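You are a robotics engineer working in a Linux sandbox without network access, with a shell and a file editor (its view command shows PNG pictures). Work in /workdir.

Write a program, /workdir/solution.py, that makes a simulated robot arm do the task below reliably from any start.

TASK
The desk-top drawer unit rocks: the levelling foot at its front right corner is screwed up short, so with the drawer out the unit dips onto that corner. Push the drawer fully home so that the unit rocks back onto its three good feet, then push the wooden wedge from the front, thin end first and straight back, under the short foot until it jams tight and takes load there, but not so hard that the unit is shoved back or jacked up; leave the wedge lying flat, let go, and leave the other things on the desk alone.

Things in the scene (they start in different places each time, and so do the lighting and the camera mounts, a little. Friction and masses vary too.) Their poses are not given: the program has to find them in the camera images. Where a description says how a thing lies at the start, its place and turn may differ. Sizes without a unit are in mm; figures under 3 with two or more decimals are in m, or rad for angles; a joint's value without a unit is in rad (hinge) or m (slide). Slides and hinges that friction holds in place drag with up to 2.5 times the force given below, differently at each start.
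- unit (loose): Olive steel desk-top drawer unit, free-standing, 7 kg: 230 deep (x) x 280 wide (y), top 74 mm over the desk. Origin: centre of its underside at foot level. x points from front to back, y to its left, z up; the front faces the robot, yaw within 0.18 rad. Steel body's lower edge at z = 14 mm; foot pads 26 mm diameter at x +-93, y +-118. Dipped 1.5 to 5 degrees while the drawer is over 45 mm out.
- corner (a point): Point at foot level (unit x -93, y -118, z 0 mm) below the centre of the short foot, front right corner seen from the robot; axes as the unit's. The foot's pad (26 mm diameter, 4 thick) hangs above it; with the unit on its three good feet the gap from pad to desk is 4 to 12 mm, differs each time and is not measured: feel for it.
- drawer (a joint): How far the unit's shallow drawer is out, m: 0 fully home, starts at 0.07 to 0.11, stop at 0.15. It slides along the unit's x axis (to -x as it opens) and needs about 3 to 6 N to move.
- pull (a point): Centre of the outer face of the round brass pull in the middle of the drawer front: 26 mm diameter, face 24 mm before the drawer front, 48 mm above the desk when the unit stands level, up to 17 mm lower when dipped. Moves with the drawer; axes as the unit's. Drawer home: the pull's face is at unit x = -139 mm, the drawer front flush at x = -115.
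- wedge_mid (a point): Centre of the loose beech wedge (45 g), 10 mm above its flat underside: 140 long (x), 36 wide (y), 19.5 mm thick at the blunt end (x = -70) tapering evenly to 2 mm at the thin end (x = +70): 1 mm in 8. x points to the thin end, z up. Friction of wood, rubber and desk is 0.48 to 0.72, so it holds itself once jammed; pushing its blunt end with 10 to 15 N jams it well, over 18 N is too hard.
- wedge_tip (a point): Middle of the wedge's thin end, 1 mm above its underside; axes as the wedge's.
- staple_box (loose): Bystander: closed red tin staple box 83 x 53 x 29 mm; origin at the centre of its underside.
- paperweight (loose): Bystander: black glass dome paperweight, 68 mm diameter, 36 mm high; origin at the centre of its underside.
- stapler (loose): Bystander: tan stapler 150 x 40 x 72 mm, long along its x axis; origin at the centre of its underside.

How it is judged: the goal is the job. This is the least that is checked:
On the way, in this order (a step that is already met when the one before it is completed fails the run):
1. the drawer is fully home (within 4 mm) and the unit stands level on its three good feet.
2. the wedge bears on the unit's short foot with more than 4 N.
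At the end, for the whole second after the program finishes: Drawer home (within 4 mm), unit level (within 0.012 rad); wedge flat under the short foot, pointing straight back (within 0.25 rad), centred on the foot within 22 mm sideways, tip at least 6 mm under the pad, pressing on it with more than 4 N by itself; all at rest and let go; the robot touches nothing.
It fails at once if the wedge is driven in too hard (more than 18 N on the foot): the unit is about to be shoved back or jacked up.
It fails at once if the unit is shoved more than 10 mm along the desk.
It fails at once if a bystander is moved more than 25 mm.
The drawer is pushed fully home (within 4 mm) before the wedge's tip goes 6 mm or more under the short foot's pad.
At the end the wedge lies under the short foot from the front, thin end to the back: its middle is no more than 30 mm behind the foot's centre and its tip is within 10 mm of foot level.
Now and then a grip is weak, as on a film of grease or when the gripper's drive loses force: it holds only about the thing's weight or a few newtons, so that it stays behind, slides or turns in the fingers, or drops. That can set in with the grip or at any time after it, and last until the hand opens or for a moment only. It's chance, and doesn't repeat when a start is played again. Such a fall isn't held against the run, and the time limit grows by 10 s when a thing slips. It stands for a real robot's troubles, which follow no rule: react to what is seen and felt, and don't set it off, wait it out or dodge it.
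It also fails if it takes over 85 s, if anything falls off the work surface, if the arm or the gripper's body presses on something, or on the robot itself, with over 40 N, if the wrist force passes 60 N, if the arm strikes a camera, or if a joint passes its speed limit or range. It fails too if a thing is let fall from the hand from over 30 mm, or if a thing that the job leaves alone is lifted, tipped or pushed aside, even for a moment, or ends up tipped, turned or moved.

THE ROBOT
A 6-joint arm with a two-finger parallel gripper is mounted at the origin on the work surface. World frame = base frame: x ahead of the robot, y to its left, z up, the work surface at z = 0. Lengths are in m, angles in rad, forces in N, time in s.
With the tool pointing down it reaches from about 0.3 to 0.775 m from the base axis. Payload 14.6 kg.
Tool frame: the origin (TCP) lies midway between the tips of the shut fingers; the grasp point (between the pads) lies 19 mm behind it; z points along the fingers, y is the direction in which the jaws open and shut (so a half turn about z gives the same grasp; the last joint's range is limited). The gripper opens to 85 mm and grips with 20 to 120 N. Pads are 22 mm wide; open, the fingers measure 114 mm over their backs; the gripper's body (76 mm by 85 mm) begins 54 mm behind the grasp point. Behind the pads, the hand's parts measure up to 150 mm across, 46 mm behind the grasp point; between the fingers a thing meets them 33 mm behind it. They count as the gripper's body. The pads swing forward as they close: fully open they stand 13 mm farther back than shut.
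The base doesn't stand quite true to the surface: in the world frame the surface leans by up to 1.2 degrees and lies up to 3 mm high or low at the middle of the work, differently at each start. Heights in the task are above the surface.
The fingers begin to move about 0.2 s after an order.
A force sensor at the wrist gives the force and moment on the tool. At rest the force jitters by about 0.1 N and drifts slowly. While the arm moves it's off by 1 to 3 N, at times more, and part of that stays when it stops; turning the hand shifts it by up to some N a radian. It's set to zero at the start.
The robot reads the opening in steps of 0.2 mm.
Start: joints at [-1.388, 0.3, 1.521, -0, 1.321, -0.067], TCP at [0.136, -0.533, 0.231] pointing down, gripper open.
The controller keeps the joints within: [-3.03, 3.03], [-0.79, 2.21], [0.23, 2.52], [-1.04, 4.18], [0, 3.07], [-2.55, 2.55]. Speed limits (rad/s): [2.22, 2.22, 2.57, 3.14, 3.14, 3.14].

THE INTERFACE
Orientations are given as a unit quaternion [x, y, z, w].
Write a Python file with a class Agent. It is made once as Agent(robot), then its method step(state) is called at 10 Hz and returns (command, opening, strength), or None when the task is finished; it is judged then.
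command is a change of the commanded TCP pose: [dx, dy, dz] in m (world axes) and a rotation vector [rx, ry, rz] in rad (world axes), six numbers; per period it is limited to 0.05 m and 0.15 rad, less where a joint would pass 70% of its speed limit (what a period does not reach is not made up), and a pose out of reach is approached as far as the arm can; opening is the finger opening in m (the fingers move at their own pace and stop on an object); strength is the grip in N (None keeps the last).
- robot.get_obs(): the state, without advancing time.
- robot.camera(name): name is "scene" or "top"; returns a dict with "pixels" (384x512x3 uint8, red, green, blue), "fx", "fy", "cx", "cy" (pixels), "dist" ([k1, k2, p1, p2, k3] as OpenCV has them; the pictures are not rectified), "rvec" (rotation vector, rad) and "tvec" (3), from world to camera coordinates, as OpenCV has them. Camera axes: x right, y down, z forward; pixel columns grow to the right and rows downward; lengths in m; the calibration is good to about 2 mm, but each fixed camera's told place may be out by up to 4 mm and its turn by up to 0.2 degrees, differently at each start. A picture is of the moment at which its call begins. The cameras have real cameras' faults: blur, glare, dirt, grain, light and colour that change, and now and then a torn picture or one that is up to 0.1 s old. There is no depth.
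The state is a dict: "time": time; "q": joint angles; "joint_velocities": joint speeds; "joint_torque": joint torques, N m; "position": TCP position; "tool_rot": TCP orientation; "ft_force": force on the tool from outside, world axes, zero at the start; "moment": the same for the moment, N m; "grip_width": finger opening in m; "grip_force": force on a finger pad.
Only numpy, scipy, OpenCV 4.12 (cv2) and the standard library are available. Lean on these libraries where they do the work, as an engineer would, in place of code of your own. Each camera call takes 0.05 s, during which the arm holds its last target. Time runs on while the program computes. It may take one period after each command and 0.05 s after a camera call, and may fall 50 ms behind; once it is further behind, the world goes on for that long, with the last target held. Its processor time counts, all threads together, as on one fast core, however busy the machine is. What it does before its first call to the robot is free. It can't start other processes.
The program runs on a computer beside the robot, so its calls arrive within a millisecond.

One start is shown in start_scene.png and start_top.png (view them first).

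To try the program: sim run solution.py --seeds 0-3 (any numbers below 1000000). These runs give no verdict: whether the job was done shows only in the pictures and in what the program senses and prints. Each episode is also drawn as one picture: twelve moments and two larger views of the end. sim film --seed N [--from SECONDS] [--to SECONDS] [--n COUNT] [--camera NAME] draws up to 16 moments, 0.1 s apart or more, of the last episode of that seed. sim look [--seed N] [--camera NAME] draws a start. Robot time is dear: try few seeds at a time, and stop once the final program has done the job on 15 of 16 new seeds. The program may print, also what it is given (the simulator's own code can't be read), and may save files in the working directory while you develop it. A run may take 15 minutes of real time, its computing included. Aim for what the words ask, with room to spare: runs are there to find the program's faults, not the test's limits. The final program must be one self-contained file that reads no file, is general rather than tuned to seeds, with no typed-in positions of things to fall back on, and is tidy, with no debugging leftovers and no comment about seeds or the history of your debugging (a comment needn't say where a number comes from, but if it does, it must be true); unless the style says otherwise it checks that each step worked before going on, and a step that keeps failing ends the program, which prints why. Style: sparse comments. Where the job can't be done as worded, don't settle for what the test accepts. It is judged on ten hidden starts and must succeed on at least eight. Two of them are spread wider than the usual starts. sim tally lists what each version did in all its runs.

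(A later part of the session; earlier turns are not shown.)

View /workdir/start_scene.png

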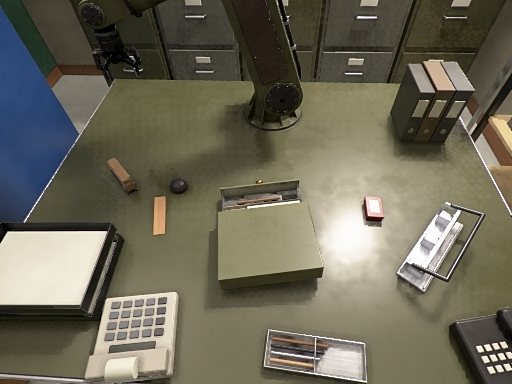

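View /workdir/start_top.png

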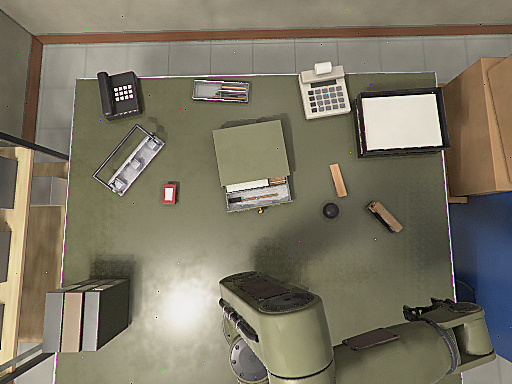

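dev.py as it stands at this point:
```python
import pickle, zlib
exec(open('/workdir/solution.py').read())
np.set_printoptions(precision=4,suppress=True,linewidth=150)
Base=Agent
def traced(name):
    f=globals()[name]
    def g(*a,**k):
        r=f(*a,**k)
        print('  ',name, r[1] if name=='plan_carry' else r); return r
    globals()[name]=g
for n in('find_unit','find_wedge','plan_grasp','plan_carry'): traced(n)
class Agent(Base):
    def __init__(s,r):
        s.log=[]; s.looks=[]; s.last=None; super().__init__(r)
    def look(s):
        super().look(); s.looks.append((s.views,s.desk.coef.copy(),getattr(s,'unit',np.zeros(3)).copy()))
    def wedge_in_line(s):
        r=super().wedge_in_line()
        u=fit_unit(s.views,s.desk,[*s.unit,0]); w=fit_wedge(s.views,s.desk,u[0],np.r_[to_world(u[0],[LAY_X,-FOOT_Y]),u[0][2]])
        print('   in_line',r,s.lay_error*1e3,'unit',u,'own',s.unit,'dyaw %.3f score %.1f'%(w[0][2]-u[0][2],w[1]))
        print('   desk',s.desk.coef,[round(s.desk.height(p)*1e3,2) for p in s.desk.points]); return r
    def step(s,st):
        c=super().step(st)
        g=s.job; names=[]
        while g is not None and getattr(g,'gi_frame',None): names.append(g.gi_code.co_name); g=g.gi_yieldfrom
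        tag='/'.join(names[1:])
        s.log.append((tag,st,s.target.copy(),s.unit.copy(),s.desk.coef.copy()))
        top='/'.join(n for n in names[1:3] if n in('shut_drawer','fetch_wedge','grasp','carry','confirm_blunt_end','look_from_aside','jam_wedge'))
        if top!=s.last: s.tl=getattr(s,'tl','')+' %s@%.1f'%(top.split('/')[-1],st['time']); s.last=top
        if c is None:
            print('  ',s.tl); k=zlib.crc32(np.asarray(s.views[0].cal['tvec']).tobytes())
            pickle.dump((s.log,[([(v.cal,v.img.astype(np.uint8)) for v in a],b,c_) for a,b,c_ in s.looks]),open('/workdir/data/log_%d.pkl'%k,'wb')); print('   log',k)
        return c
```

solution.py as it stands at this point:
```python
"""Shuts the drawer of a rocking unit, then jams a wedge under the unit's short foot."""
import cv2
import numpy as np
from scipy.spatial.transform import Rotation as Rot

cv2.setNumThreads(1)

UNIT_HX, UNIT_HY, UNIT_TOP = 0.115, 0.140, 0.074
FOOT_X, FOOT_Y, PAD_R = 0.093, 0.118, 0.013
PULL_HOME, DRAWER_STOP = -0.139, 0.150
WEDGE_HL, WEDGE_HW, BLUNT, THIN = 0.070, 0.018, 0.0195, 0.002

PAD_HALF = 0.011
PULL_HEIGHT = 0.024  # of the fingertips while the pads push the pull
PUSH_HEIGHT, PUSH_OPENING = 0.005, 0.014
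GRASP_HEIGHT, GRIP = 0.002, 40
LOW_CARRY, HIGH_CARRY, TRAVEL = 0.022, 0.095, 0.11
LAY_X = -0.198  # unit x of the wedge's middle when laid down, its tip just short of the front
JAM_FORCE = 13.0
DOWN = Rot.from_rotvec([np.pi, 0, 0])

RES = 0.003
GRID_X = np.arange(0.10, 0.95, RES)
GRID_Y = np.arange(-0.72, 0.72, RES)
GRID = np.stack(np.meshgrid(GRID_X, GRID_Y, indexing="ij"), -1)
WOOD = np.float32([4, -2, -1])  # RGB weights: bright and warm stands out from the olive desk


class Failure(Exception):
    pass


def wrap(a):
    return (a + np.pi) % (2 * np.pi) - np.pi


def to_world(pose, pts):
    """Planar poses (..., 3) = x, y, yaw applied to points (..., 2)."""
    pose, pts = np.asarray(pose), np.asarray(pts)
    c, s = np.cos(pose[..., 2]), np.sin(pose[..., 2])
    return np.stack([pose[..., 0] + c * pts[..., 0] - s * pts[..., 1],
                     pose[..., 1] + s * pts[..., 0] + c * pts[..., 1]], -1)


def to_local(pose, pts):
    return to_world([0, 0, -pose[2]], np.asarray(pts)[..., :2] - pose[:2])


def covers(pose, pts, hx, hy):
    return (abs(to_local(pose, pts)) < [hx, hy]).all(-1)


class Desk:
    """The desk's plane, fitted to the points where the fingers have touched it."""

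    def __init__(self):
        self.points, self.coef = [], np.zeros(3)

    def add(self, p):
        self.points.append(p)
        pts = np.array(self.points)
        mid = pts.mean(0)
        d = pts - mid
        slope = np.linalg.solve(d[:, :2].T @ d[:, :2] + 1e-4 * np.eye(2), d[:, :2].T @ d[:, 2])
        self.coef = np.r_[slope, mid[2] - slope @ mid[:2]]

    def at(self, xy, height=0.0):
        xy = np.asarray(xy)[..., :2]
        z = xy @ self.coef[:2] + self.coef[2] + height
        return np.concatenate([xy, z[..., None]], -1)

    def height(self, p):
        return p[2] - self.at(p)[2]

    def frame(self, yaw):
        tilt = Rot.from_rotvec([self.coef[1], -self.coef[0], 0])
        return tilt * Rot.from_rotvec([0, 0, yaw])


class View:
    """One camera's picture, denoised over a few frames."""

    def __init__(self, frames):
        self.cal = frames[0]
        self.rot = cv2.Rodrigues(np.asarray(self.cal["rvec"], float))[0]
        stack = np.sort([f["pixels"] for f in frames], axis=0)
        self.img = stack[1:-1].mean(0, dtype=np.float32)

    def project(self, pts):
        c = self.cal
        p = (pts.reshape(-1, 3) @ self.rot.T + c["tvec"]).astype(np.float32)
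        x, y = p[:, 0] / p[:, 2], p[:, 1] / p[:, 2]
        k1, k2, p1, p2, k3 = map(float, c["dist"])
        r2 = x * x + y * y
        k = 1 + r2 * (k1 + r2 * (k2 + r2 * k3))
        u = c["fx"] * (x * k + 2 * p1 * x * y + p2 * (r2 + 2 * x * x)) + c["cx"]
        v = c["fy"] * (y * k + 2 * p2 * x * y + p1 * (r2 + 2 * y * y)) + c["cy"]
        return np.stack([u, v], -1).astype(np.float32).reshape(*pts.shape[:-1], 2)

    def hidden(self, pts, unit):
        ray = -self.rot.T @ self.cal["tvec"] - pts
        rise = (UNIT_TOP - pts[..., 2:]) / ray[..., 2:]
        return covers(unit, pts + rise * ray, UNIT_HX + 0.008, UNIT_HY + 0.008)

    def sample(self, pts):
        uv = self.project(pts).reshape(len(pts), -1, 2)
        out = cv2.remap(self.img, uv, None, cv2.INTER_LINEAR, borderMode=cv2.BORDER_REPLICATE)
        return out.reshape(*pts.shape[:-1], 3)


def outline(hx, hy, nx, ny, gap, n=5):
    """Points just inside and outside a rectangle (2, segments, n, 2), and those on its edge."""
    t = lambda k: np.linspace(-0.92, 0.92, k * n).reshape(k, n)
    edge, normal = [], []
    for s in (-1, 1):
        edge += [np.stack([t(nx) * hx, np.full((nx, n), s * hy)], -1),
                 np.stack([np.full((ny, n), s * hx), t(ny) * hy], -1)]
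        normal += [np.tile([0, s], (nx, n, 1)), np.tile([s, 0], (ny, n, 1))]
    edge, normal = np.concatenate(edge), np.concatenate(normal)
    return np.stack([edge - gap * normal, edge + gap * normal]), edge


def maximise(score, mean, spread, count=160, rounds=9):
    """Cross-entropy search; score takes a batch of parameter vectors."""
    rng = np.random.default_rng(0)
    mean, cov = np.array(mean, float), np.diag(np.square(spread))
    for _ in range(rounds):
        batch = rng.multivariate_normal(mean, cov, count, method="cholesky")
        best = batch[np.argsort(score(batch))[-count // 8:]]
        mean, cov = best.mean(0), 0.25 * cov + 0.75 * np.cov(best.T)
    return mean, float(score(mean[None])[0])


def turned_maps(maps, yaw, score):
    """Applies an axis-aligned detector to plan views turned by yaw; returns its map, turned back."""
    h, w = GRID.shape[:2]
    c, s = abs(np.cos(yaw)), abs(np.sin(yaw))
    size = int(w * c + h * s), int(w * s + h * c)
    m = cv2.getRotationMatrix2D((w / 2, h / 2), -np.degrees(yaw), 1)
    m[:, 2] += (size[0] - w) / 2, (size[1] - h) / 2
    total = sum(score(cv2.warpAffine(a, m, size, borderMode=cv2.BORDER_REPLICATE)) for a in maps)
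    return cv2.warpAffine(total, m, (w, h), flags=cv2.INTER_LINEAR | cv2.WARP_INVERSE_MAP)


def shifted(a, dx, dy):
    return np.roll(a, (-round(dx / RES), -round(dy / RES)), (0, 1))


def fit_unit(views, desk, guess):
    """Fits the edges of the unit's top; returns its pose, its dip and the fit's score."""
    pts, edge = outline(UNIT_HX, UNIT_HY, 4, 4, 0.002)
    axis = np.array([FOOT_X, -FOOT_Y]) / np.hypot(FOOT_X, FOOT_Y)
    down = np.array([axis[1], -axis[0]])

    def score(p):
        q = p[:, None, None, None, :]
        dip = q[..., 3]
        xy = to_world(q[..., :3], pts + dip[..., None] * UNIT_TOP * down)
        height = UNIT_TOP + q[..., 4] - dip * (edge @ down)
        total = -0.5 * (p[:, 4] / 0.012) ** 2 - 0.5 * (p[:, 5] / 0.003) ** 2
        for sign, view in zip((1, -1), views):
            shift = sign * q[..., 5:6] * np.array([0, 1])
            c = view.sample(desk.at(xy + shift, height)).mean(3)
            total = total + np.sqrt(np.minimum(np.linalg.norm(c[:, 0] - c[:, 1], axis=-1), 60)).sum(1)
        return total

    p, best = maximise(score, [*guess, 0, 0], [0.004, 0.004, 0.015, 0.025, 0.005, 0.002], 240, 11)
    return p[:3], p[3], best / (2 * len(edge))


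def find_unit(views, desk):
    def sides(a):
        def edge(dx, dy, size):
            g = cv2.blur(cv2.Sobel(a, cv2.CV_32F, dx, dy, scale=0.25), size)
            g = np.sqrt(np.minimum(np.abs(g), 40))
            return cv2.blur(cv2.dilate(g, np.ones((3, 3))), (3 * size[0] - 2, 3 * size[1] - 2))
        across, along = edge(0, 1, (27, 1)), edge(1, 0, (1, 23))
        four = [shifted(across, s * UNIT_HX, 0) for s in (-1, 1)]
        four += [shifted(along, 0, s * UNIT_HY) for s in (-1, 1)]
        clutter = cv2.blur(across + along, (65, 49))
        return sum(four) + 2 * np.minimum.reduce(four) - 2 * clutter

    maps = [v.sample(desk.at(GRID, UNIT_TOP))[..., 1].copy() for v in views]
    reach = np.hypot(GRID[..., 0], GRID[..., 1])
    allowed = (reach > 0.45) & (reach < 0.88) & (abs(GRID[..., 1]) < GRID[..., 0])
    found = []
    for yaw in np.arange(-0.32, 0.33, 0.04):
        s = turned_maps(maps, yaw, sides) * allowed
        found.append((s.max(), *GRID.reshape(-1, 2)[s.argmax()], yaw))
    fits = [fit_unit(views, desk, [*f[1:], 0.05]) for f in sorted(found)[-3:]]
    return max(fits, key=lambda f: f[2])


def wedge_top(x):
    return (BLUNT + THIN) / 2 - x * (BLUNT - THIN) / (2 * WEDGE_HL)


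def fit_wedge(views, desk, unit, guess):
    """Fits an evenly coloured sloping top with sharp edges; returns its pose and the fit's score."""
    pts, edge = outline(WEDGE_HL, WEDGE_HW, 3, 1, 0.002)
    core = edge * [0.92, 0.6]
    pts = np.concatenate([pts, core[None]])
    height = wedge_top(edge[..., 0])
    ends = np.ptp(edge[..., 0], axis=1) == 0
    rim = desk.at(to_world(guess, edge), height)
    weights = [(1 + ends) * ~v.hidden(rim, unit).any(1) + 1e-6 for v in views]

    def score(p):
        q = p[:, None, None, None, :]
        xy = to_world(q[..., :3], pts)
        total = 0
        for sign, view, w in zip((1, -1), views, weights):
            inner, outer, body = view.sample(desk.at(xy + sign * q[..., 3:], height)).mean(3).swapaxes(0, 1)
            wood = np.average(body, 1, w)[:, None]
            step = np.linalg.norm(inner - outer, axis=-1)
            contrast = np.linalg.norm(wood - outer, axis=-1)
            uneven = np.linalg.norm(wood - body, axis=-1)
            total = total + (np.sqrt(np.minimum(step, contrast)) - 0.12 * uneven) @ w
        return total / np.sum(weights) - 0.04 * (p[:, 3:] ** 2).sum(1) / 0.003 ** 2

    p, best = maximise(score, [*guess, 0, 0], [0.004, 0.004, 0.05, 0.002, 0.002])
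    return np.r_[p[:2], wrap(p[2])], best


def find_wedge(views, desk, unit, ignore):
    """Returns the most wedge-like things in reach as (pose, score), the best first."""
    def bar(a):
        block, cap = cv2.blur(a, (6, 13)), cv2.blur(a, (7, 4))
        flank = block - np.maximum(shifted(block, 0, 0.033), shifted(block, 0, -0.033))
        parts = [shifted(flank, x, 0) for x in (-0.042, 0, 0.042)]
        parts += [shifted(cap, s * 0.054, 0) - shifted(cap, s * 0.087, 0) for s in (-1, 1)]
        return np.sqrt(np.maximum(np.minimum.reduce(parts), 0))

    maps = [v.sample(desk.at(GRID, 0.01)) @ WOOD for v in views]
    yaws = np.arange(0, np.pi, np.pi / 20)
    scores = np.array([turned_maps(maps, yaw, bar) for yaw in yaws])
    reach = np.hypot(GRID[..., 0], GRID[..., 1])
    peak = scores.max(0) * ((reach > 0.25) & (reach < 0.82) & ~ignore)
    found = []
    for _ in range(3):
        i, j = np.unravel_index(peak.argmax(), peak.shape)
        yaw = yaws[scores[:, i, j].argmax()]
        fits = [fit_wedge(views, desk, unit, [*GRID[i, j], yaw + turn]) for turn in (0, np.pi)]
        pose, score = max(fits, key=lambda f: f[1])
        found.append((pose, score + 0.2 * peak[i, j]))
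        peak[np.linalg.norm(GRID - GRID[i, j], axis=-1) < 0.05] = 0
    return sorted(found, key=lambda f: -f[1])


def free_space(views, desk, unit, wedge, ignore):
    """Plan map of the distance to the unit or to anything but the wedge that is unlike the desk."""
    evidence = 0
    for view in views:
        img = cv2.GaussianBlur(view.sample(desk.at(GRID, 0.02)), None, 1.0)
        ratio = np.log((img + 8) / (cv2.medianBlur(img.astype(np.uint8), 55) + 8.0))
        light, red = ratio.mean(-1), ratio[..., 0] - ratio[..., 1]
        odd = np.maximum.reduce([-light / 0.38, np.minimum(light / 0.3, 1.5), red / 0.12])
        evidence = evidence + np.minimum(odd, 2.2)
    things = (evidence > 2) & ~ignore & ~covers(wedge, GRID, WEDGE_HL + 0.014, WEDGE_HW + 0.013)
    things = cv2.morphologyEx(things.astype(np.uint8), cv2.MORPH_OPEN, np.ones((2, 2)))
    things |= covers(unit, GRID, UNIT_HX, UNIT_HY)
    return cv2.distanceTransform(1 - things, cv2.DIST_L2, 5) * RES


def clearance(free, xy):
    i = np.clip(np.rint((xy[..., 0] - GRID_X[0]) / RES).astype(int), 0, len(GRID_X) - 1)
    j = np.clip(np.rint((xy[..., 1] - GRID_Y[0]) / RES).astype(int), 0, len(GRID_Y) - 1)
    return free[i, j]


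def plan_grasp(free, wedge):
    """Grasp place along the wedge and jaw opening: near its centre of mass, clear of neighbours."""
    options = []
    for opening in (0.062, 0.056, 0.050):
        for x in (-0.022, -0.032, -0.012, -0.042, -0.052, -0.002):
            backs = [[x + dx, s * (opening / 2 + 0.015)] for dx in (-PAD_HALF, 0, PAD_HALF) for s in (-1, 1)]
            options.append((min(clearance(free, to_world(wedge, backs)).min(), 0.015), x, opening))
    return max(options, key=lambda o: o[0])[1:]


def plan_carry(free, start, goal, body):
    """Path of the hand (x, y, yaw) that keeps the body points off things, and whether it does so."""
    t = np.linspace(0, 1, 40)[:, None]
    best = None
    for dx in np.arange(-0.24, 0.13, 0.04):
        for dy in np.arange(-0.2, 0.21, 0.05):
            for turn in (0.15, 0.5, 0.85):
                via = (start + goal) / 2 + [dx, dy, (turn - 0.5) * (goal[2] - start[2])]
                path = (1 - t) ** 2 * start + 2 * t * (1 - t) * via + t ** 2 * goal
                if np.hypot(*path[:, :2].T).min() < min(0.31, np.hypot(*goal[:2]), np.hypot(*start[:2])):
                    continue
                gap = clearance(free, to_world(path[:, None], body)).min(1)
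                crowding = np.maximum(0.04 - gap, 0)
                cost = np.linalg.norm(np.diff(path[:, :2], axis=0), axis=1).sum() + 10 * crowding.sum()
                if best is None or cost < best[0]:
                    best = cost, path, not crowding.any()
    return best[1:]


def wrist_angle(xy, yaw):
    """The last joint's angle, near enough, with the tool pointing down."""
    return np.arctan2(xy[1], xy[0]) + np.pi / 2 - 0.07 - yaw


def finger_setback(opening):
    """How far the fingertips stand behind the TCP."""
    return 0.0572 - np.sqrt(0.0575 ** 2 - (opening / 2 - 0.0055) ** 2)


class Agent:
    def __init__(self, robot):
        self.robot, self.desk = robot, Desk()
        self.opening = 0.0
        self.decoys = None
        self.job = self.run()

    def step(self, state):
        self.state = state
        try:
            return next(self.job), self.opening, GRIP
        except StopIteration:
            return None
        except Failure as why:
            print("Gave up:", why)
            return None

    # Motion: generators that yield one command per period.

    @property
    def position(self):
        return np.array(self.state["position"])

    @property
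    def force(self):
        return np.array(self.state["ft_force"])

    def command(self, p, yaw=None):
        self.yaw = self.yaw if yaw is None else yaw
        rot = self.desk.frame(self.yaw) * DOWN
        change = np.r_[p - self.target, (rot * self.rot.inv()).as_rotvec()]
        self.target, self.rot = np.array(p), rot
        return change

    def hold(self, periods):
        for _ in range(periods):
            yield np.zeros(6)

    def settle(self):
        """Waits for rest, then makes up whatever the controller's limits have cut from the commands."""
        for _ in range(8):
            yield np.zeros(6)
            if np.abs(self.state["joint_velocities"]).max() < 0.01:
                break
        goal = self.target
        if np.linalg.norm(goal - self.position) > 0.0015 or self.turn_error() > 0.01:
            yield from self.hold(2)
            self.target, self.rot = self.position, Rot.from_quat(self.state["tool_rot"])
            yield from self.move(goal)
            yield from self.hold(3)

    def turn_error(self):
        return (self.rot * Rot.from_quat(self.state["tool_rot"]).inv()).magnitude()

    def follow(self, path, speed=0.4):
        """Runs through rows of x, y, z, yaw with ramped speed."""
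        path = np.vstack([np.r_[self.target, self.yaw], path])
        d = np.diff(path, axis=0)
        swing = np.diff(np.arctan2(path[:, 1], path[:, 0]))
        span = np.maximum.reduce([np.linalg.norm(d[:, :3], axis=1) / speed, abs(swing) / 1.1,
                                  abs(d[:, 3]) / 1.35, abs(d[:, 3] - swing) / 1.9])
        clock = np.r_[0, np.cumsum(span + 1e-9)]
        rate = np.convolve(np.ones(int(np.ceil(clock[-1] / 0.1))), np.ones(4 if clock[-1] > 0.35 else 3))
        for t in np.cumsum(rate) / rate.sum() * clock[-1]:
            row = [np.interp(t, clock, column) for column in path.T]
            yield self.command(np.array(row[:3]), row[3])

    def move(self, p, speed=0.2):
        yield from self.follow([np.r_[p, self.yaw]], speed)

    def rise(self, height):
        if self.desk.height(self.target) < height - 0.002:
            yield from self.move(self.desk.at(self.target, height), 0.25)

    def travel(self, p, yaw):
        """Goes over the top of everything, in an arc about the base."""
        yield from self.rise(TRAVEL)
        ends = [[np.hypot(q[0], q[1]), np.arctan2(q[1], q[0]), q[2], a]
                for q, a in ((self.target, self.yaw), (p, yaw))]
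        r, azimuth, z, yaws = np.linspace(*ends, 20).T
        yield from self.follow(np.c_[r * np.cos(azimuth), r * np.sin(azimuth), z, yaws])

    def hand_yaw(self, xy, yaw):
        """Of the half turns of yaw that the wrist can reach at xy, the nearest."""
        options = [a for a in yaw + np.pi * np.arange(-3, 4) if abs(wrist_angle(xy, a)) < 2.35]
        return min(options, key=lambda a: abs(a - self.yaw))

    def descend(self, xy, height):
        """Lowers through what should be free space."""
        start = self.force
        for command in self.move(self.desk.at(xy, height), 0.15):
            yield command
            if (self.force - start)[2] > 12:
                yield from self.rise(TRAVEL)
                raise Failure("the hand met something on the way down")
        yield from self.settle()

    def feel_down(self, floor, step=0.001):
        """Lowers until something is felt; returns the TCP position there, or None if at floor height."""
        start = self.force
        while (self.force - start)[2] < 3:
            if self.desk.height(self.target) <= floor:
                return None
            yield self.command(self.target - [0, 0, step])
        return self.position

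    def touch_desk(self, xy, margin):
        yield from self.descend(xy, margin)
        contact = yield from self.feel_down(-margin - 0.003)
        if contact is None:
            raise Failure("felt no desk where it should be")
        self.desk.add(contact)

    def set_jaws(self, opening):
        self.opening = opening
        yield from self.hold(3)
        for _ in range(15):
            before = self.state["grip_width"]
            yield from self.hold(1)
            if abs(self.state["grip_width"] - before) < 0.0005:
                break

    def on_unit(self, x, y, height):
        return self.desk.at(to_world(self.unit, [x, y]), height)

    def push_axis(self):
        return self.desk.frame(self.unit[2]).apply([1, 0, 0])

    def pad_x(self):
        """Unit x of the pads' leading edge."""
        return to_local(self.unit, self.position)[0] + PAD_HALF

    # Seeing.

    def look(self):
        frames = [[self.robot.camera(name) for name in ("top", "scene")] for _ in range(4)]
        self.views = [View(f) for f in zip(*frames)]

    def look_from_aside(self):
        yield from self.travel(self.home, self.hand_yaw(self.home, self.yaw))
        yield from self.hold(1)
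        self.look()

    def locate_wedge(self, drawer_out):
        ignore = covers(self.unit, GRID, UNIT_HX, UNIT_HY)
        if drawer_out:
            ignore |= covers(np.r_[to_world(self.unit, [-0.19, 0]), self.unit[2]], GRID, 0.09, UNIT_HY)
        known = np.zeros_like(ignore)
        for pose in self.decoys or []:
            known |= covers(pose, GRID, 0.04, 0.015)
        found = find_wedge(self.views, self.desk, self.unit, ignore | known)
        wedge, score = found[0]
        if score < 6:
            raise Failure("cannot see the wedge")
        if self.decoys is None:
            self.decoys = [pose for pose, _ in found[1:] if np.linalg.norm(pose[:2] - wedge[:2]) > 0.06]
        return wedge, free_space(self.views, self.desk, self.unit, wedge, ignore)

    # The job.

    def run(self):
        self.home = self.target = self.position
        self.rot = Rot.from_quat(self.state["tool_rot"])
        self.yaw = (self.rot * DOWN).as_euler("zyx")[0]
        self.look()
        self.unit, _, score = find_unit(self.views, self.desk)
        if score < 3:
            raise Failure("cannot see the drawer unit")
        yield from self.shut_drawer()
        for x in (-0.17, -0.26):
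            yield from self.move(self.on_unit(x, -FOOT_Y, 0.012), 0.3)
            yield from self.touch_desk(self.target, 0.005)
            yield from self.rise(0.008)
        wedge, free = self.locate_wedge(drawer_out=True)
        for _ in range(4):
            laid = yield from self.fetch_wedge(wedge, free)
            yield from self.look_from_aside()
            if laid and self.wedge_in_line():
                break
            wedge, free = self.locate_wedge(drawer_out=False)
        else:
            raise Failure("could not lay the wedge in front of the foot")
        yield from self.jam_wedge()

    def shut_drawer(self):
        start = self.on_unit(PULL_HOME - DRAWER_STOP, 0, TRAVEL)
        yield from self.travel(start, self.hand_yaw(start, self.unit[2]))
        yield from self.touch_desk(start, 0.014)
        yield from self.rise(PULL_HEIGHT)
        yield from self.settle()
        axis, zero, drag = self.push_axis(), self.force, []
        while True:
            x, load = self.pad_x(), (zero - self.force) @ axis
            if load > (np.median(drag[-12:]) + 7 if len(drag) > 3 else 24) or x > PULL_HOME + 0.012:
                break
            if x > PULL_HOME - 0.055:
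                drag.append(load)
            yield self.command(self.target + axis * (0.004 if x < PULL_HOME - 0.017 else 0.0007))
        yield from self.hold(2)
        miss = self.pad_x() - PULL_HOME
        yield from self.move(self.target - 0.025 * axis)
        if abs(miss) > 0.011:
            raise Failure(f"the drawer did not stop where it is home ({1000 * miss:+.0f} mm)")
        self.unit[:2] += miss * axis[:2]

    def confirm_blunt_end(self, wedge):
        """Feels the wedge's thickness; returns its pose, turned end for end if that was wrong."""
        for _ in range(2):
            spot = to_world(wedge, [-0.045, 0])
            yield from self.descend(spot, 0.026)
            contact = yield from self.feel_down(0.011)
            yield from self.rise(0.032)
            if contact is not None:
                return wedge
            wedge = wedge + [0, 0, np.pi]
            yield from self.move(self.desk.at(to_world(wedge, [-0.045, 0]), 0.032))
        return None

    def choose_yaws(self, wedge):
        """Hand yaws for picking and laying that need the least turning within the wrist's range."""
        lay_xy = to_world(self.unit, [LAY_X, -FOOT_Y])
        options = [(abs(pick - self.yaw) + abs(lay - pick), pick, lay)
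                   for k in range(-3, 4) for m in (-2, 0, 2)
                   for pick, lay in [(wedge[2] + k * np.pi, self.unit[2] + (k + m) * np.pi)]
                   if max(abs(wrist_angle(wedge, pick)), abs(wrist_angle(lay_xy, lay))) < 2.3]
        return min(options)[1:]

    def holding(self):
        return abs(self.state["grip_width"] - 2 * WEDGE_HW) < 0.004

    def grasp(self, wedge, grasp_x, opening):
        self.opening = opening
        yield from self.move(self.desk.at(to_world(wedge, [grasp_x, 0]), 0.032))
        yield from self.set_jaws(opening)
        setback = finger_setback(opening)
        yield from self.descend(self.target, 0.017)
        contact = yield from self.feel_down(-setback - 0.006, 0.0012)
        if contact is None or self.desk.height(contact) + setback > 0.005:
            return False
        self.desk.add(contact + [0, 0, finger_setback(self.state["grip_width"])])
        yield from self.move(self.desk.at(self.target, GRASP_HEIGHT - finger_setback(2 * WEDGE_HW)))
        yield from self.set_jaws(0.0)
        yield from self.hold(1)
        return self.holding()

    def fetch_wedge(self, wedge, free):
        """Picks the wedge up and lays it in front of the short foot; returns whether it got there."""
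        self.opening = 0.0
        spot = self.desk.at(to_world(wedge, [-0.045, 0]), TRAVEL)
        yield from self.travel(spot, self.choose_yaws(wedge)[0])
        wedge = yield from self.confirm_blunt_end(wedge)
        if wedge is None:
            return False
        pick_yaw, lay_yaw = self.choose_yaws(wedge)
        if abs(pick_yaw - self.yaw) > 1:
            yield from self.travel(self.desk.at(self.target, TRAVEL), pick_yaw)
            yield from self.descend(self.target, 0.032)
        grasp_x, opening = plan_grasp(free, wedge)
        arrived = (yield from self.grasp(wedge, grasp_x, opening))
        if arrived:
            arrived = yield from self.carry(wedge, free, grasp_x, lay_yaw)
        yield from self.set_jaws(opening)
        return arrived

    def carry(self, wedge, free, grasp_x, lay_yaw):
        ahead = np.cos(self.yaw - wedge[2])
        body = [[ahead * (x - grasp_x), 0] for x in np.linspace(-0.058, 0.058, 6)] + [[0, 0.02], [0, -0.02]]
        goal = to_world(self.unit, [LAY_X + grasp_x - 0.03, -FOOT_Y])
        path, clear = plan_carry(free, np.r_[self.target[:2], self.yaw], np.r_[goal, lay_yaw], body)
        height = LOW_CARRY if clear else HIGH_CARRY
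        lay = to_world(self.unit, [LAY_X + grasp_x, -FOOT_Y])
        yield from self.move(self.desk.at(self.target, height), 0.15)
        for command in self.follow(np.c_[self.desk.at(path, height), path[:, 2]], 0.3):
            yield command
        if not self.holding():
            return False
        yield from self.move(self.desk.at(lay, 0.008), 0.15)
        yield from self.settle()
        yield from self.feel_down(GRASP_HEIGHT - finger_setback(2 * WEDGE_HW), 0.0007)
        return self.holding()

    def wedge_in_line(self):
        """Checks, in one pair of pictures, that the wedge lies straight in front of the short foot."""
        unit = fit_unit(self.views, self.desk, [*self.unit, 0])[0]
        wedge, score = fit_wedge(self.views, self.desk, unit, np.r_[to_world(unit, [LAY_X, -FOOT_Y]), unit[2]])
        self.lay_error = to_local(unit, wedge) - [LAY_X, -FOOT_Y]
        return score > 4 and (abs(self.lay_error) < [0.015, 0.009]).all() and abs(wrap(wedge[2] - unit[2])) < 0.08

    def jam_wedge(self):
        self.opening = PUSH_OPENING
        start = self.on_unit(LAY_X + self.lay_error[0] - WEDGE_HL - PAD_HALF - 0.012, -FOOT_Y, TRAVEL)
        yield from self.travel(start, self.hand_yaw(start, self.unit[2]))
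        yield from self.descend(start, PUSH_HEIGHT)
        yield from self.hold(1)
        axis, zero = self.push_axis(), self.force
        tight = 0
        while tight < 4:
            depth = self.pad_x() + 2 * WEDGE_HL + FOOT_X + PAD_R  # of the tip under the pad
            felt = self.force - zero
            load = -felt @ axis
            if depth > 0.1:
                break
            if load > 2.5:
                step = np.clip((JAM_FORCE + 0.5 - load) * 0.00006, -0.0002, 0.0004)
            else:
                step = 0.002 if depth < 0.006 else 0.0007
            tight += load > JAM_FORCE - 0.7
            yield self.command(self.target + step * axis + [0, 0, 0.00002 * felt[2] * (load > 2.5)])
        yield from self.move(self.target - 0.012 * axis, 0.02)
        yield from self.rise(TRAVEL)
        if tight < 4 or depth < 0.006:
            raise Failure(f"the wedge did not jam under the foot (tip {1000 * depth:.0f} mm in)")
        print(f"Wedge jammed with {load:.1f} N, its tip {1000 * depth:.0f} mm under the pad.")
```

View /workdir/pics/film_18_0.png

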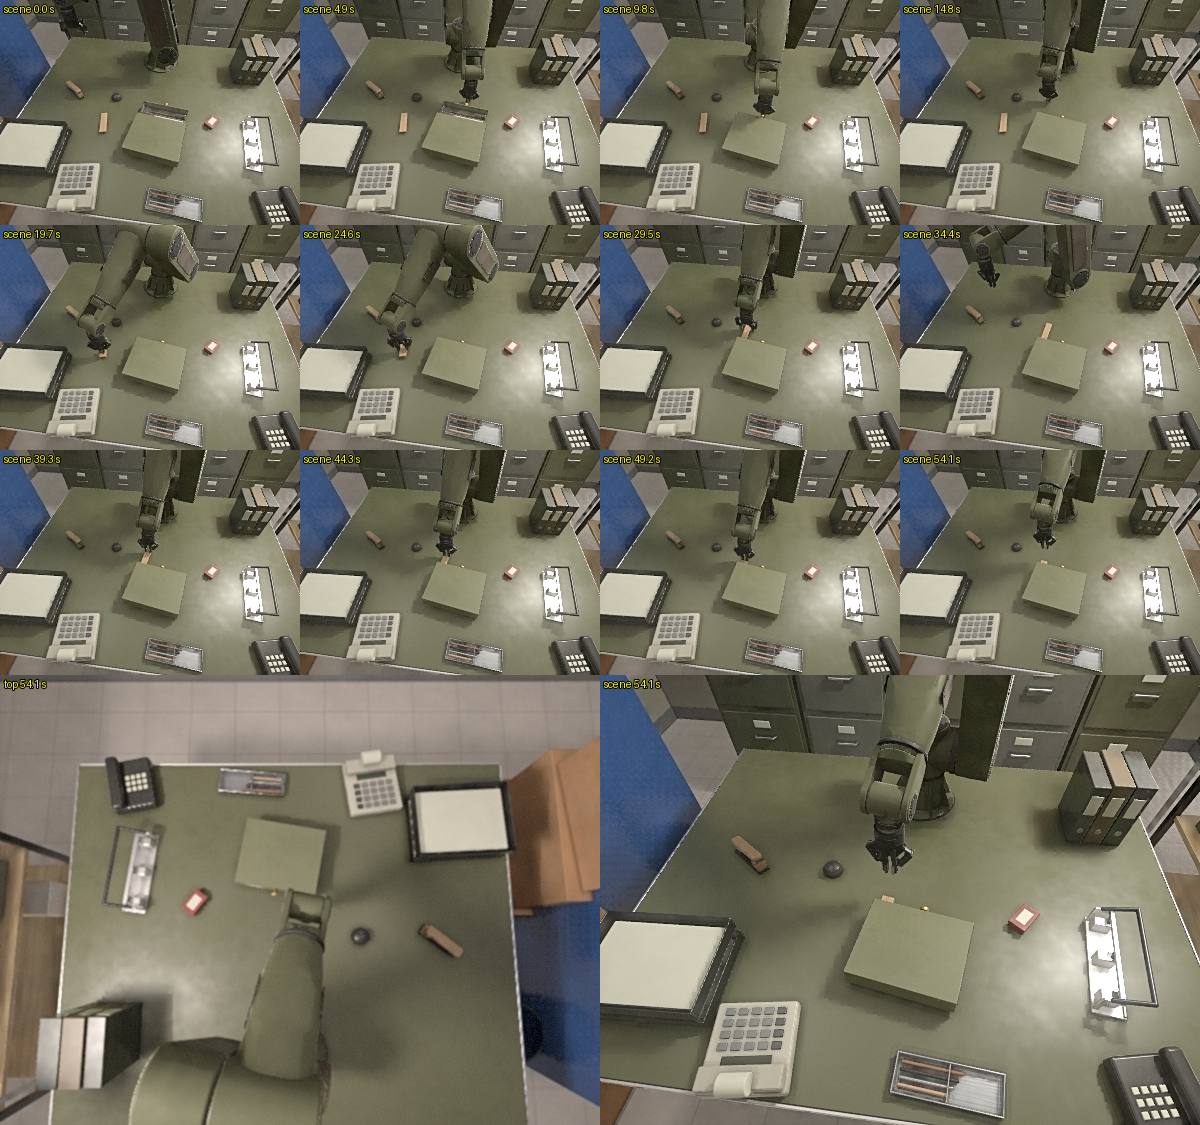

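```bash
cd /workdir; python3 - <<'E'
s=open('solution.py').read()
def rep(a,b):
    global s
    assert s.count(a)==1,a
    s=s.replace(a,b)
def between(a,b,new):
    global s
    i=s.index(a); j=s.index(b,i) if b else len(s)
    s=s[:i]+new+s[j:]
rep("GRASP_HEIGHT, GRIP = 0.002, 40","GRASP_HEIGHT, GRIP = 0.002, 30")
between("def plan_grasp","def plan_carry",'''def plan_grasp(free, wedge):
    """Grasp place along the wedge and jaw opening: near its centre of mass, clear of neighbours."""
    def room(x, y):
        pts = [[x + dx, side * y] for dx in (-PAD_HALF, 0, PAD_HALF) for side in (-1, 1)]
        return min(clearance(free, to_world(wedge, pts)).min(), 0.015)

    def merit(option):
        x, opening = option
        return room(x, opening / 2 + 0.015), opening, room(x, opening / 2 + 0.035)

    return max(product((-0.022, -0.032, -0.012, -0.042, -0.002), (0.062, 0.056, 0.050)), key=merit)


''')
between("    best = None\n    for dx","def wrist_angle",'''    nearest = min(0.31, np.hypot(*goal[:2]), np.hypot(*start[:2])) - 0.001
    options = []
    for dx, dy, turn in product(np.arange(-6, 4) * 0.04, np.arange(-4, 5) * 0.05, (0, -0.35, 0.35)):
        via = (start + goal) / 2 + [dx, dy, turn * (goal[2] - start[2])]
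        path = (1 - t) ** 2 * start + 2 * t * (1 - t) * via + t ** 2 * goal
        gap = clearance(free, to_world(path[:, None], body)).min(1)
        cost = np.linalg.norm(np.diff(path[:, :2], axis=0), axis=1).sum()
        cost += 10 * np.maximum(0.04 - gap, 0).sum() + 0.5 * np.maximum(0.08 - gap, 0).sum()
        options.append((np.hypot(*path[:, :2].T).min() < nearest, cost, path, gap.min() >= 0.04))
    return min(options, key=lambda o: o[:2])[2:]


''')
rep("import cv2\n","from itertools import product\n\nimport cv2\n")
between("    def descend(","    def set_jaws",'''    def descend(self, xy, height, speed=0.15):
        """Lowers through what should be free space; returns False if something is in the way."""
        start = self.force
        for command in self.move(self.desk.at(xy, height), speed):
            yield command
            if (self.force - start)[2] > 10:
                yield self.command(self.position + [0, 0, 0.001])
                return False
        yield from self.settle()
        return True

    def feel_down(self, floor, step=0.0008):
        """Lowers until something is felt; returns the TCP position there, or None at floor height."""
        start = self.force
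        while (self.force - start)[2] < 2.5:
            if self.desk.height(self.position) <= floor + step / 2:
                return None
            if self.desk.height(self.target) < floor - 0.005:
                raise Failure("the arm does not follow its commands")
            yield self.command(self.target - [0, 0, step])
        return self.position

    def touch_desk(self, xy, margin):
        clear = yield from self.descend(xy, margin)
        contact = (yield from self.feel_down(-margin - 0.003)) if clear else None
        if contact is None:
            raise Failure("the desk is not where it should be")
        self.desk.add(contact)

''')
rep("        yield from self.travel(self.home, self.hand_yaw(self.home, self.yaw))\n",
"        wrist = wrist_angle(self.home, self.yaw)\n        yield from self.travel(self.home, self.yaw + wrist - np.clip(wrist, -2.2, 2.2))\n")
between("        axis, zero, drag =","    def choose_yaws",'''        axis, zero = self.push_axis(), self.force
        drag, blocked, before = [], 0, self.pad_x()
        while blocked < 3 and self.pad_x() < PULL_HOME + 0.012:
            x, load = self.pad_x(), (zero - self.force) @ axis
            if x > PULL_HOME - 0.055 and x - before > 0.0005:
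                drag.append(load)
            firm = min(np.median(drag[-12:]) + 8, 25) if len(drag) > 3 else 25
            blocked = blocked + 1 if load > firm - 2.5 and x - before < 0.0003 else 0
            if x < PULL_HOME - 0.017 and load < firm - 2.5:
                step = 0.004
            else:
                step = 0.0007 if load < firm - 5 else (firm - load) * FORCE_GAIN
            before = x
            yield self.command(self.target + step * axis)
        miss = self.pad_x() - PULL_HOME
        yield from self.move(self.target - 0.025 * axis)
        if blocked < 3 or miss < -0.011:
            raise Failure(f"the drawer did not stop where it is home ({1000 * miss:+.0f} mm)")
        self.unit[:2] += miss * axis[:2]

    def confirm_blunt_end(self, wedge):
        """Feels the wedge's thickness; returns its pose, turned end for end if need be, or None."""
        for pose in (wedge, wedge + [0, 0, np.pi]):
            spot = to_world(pose, [FEEL_X, 0])
            if pose is not wedge:
                yield from self.move(self.desk.at(spot, HOVER))
            if not (yield from self.descend(spot, 0.024)):
                return None
            contact = yield from self.feel_down(0.011)
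            yield from self.rise(HOVER)
            if contact is not None:
                return pose
        return None

''')
between("    def holding(","    def wedge_in_line",'''    def hand_empty(self):
        return self.state["grip_width"] < 0.003

    def grasp(self, xy, opening):
        self.opening = opening
        yield from self.move(self.desk.at(xy, HOVER))
        yield from self.set_jaws(opening)
        setback = finger_setback(opening)
        contact = None
        if (yield from self.descend(xy, 0.018 - setback)):
            contact = yield from self.feel_down(0.004 - setback, 0.0015)
            if contact is None:
                contact = yield from self.feel_down(-0.006 - setback)
        if contact is None or self.desk.height(contact) + setback > 0.005:
            self.extra_opening = min(self.extra_opening + 0.006, 0.012)
            return False
        self.desk.add(contact + [0, 0, setback])
        yield from self.move(self.desk.at(xy, GRASP_HEIGHT))
        yield from self.set_jaws(0.0)
        return abs(self.state["grip_width"] - 2 * WEDGE_HW) < 0.004

    def fetch_wedge(self, wedge, free):
        """Picks the wedge up and lays it in front of the short foot; returns whether it got there."""
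        self.opening = 0.0
        spot = self.desk.at(to_world(wedge, [FEEL_X, 0]), TRAVEL)
        yield from self.travel(spot, self.choose_yaws(wedge)[0])
        wedge = yield from self.confirm_blunt_end(wedge)
        if wedge is None:
            return False
        pick_yaw, lay_yaw = self.choose_yaws(wedge)
        if abs(pick_yaw - self.yaw) > 1:
            yield from self.travel(self.desk.at(self.target, TRAVEL), pick_yaw)
            yield from self.descend(self.target, HOVER)
        grasp_x, opening = plan_grasp(free, wedge)
        opening += self.extra_opening
        arrived = yield from self.grasp(to_world(wedge, [grasp_x, 0]), opening)
        if arrived:
            arrived = yield from self.carry(wedge, free, grasp_x, lay_yaw)
        if not self.hand_empty():
            yield from self.set_jaws(opening)
        return arrived

    def carry(self, wedge, free, grasp_x, lay_yaw):
        ahead = np.cos(self.yaw - wedge[2])
        body = [[ahead * (x - grasp_x), 0] for x in np.linspace(-0.058, 0.058, 6)] + [[0, 0.02], [0, -0.02]]
        lay = to_world(self.unit, [LAY_X + grasp_x, -FOOT_Y])
        goal = lay - 0.03 * self.push_axis()[:2]
        path, clear = plan_carry(free, np.r_[self.target[:2], self.yaw], np.r_[goal, lay_yaw], body)
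        height = LOW_CARRY if clear else HIGH_CARRY
        yield from self.move(self.desk.at(self.target, height), 0.15)
        if not self.hand_empty():
            yield from self.follow(np.c_[self.desk.at(path, height), path[:, 2]], 0.3)
            yield from self.hold(2)
        if not self.hand_empty() and (yield from self.descend(lay, 0.007, 0.08)):
            yield from self.feel_down(GRASP_HEIGHT)
        return not self.hand_empty()

''')
between("    def jam_wedge",None,'''    def tip_depth(self):
        """How far the wedge's tip is under the foot's pad while the fingers are on the blunt end."""
        return self.pad_x() + 2 * WEDGE_HL + FOOT_X + PAD_R

    def drive_wedge(self, axis):
        """Pushes until JAM_FORCE is held, then backs off; returns the tip's depth."""
        zero, tight, lift = self.force, 0, 0.0
        while tight < 4:
            if self.tip_depth() > 0.1:
                yield from self.move(self.target - 0.012 * axis)
                raise Failure("the wedge went in without jamming")
            felt = self.force - zero
            load = -felt @ axis
            tight += load > JAM_FORCE - 0.7
            if load > 2.5:
                step = np.clip((JAM_FORCE + 0.5 - load) * FORCE_GAIN, -0.0002, 0.0004)
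                give = 0.00002 * felt[2]  # keeps the fingers from pressing the wedge onto the desk
            else:
                step, give = 0.002 if self.tip_depth() < 0.004 else 0.0009, 0.0
            lift += give
            yield self.command(self.target + step * axis + [0, 0, give])
        depth = self.tip_depth()
        yield from self.move(self.target - 0.005 * axis - [0, 0, 2 * lift], 0.01)
        return depth

    def wedge_stays(self, axis, depth):
        """Touches the blunt end again to see that the wedge has not backed out."""
        yield from self.hold(6)
        zero = self.force
        while (zero - self.force) @ axis < 3 and self.tip_depth() < depth + 0.002:
            yield self.command(self.target + 0.0003 * axis)
        self.creep = depth - self.tip_depth()
        yield from self.move(self.target - 0.008 * axis, 0.03)
        return abs(self.creep) < 0.001

    def jam_wedge(self):
        self.opening = PUSH_OPENING
        start = self.on_unit(LAY_X + self.lay_error[0] - WEDGE_HL - PAD_HALF - 0.012, -FOOT_Y, TRAVEL)
        yield from self.travel(start, self.hand_yaw(start, self.unit[2]))
        if not (yield from self.descend(start, PUSH_HEIGHT)):
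            raise Failure("no room for the fingers behind the wedge")
        axis = self.push_axis()
        for _ in range(3):
            yield from self.hold(1)
            depth = yield from self.drive_wedge(axis)
            if depth < 0.006:
                raise Failure("the wedge stopped short of the foot")
            if (yield from self.wedge_stays(axis, depth)):
                yield from self.rise(TRAVEL)
                print(f"Wedge jammed, its tip {1000 * depth:.0f} mm under the pad.")
                return
        raise Failure("the wedge does not stay jammed")
''')
rep("        self.decoys = None\n","        self.extra_opening = 0.0\n        self.decoys = None\n")
rep("LOW_CARRY, HIGH_CARRY, TRAVEL = 0.022, 0.095, 0.11\n","HOVER, LOW_CARRY, HIGH_CARRY, TRAVEL = 0.03, 0.022, 0.095, 0.11\nFEEL_X = -0.045  # wedge x at which its thickness is felt\n")
rep("JAM_FORCE = 13.0\n","JAM_FORCE = 13.0\nFORCE_GAIN = 0.00006  # m per N and period\n")
rep("GRASP_HEIGHT, GRIP = 0.002, 30","GRASP_HEIGHT, GRIP = 0.001, 30")
open('solution.py','w').write(s)
d=open('dev.py').read()
d=d.replace("    def step(s,st):","""    def wedge_stays(s,a,d):
        r=yield from super().wedge_stays(a,d); print('   creep %.2f mm'%(s.creep*1e3)); return r
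    def step(s,st):""").replace("[round(s.desk.height(p)*1e3,2) for p in s.desk.points]","np.round([s.desk.height(p)*1e3 for p in s.desk.points],2)")
d=d.replace("print('  ',name, r[1] if name=='plan_carry' else r)","print('  ',name, r[1] if name=='plan_carry' else str(r).replace('np.float32','').replace('np.float64','').replace('array',''))")
open('dev.py','w').write(d)
E
sim run dev.py --seeds 1,12,13,6
```

```text
seed 1: ran (51.44 s, 1.04 s of it while the program computed)
  peaks (forces smoothed over 0.04 s; joint_speed as a share of its limit): {'wrist_N': 24.06, 'joint_speed': 0.4}
  printed:
       find_unit (([0.6501, 0.0283, 0.1665]), (0.040002346608775344), 7.379432526413197)
       find_wedge [(([0.4808, 0.3052, 2.55  ]), (14.36064)), (([ 0.394 , -0.4703, -2.568 ]), (6.359727)), (([ 0.3679, -0.4858, -2.5813]), (4.4914756))]
       plan_grasp (-0.022, 0.062)
       plan_carry True
       in_line True [-0.4835  2.493 ] unit (array([0.653 , 0.0292, 0.1586]), np.float64(-0.0042941208376911545), 6.895454537723751) own [0.6532 0.0288 0.1665] dyaw 0.008 score 11.0
       desk [-0.0167 -0.0008  0.0086] [ 0.04  0.02 -0.05 -0.01]
       creep 0.05 mm
    Wedge jammed, its tip 45 mm under the pad.
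        shut_drawer@0.0 @12.9 fetch_wedge@17.3 confirm_blunt_end@20.6 grasp@23.1 carry@26.9 fetch_wedge@31.4 look_from_aside@31.9 jam_wedge@34.5 @50.1
       log 2521364116
seed 12: ran (49.25 s, 0.95 s of it while the program computed)
  peaks (forces smoothed over 0.04 s; joint_speed as a share of its limit): {'wrist_N': 28.57, 'joint_speed': 0.41}
  printed:
       find_unit (([ 0.6509,  0.0148, -0.118 ]), (0.04017066023838736), 7.573305850259921)
       find_wedge [(([ 0.4842, -0.3327, -0.1305]), (16.426613)), (([ 0.3183, -0.5848, -2.138 ]), (5.5730066)), (([ 0.3625, -0.5709, -2.0993]), (5.155502))]
       plan_grasp (-0.002, 0.05)
       plan_carry False
       in_line True [0.0893 1.5681] unit (array([ 0.6505,  0.0156, -0.1149]), np.float64(-0.0051212812211121955), 7.394762428709519) own [ 0.6493  0.015  -0.118 ] dyaw 0.003 score 11.8
       desk [ 0.0131 -0.0099 -0.0058] [ 0.06 -0.02 -0.08  0.03]
       creep 0.06 mm
    Wedge jammed, its tip 35 mm under the pad.
        shut_drawer@0.0 @12.7 fetch_wedge@16.7 confirm_blunt_end@18.9 grasp@21.2 carry@24.8 fetch_wedge@30.0 look_from_aside@30.5 jam_wedge@33.2 @48.0
       log 1812340982
seed 13: ran (56.52 s, 0.82 s of it while the program computed)
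  peaks (forces smoothed over 0.04 s; joint_speed as a share of its limit): {'wrist_N': 27.35, 'joint_speed': 0.44}
  printed:
       find_unit (([ 0.6219,  0.1915, -0.0863]), (0.05857259560448613), 7.418941874148164)
       find_wedge [(([ 0.4716, -0.292 , -0.5618]), (16.279419)), (([ 0.4623, -0.58  ,  1.1242]), (6.1805196)), (([ 0.4197, -0.5837, -2.0097]), (6.038362))]
       plan_grasp (-0.002, 0.056)
       plan_carry False
       in_line True [-0.9564  0.6174] unit (array([ 0.6232,  0.1919, -0.0865]), np.float64(-0.0038005315327883952), 7.245205686080134) own [ 0.6214  0.1916 -0.0863] dyaw 0.015 score 11.8
       desk [-0.0115  0.0052  0.0063] [ 0.04 -0.02 -0.03  0.01]
       creep 0.08 mm
    Wedge jammed, its tip 79 mm under the pad.
        shut_drawer@0.0 @12.9 fetch_wedge@17.4 confirm_blunt_end@19.9 grasp@22.2 carry@26.0 fetch_wedge@31.6 look_from_aside@32.1 jam_wedge@35.3 @55.2
       log 4111890383
seed 6: ran (52.4 s, 1.1 s of it while the program computed)
  peaks (forces smoothed over 0.04 s; joint_speed as a share of its limit): {'wrist_N': 35.28, 'joint_speed': 0.39}
  printed:
       find_unit (([ 0.6928, -0.0006, -0.0531]), (0.02748425978224175), 7.3245179144407695)
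       find_wedge [(([ 0.4984,  0.4561, -0.6064]), (16.054012)), (([ 0.4236, -0.5023, -2.4862]), (5.974279)), (([ 0.4491, -0.4847, -2.4519]), (5.500863))]
       plan_grasp (-0.022, 0.062)
       plan_carry True
       in_line True [-8.9185 -0.4131] unit (array([ 0.695 ,  0.0009, -0.0446]), np.float64(0.026253176332189952), 7.079012158848988) own [ 0.6953 -0.0008 -0.0531] dyaw -0.009 score 8.2
       desk [-0.0137  0.0038  0.0097] [ 0.01 -0.01 -0.   -0.  ]
       creep 0.08 mm
    Wedge jammed, its tip 60 mm under the pad.
        shut_drawer@0.0 @12.5 fetch_wedge@16.9 confirm_blunt_end@20.5 grasp@22.9 carry@26.6 fetch_wedge@30.1 look_from_aside@30.7 jam_wedge@33.3 @51.1
       log 391091503
seed 1 drawn, picture: /workdir/pics/film_22_1.png
seed 6 drawn, picture: /workdir/pics/film_22_6.png
seed 12 drawn, picture: /workdir/pics/film_22_12.png
seed 13 drawn, picture: /workdir/pics/film_22_13.png
4 run
```

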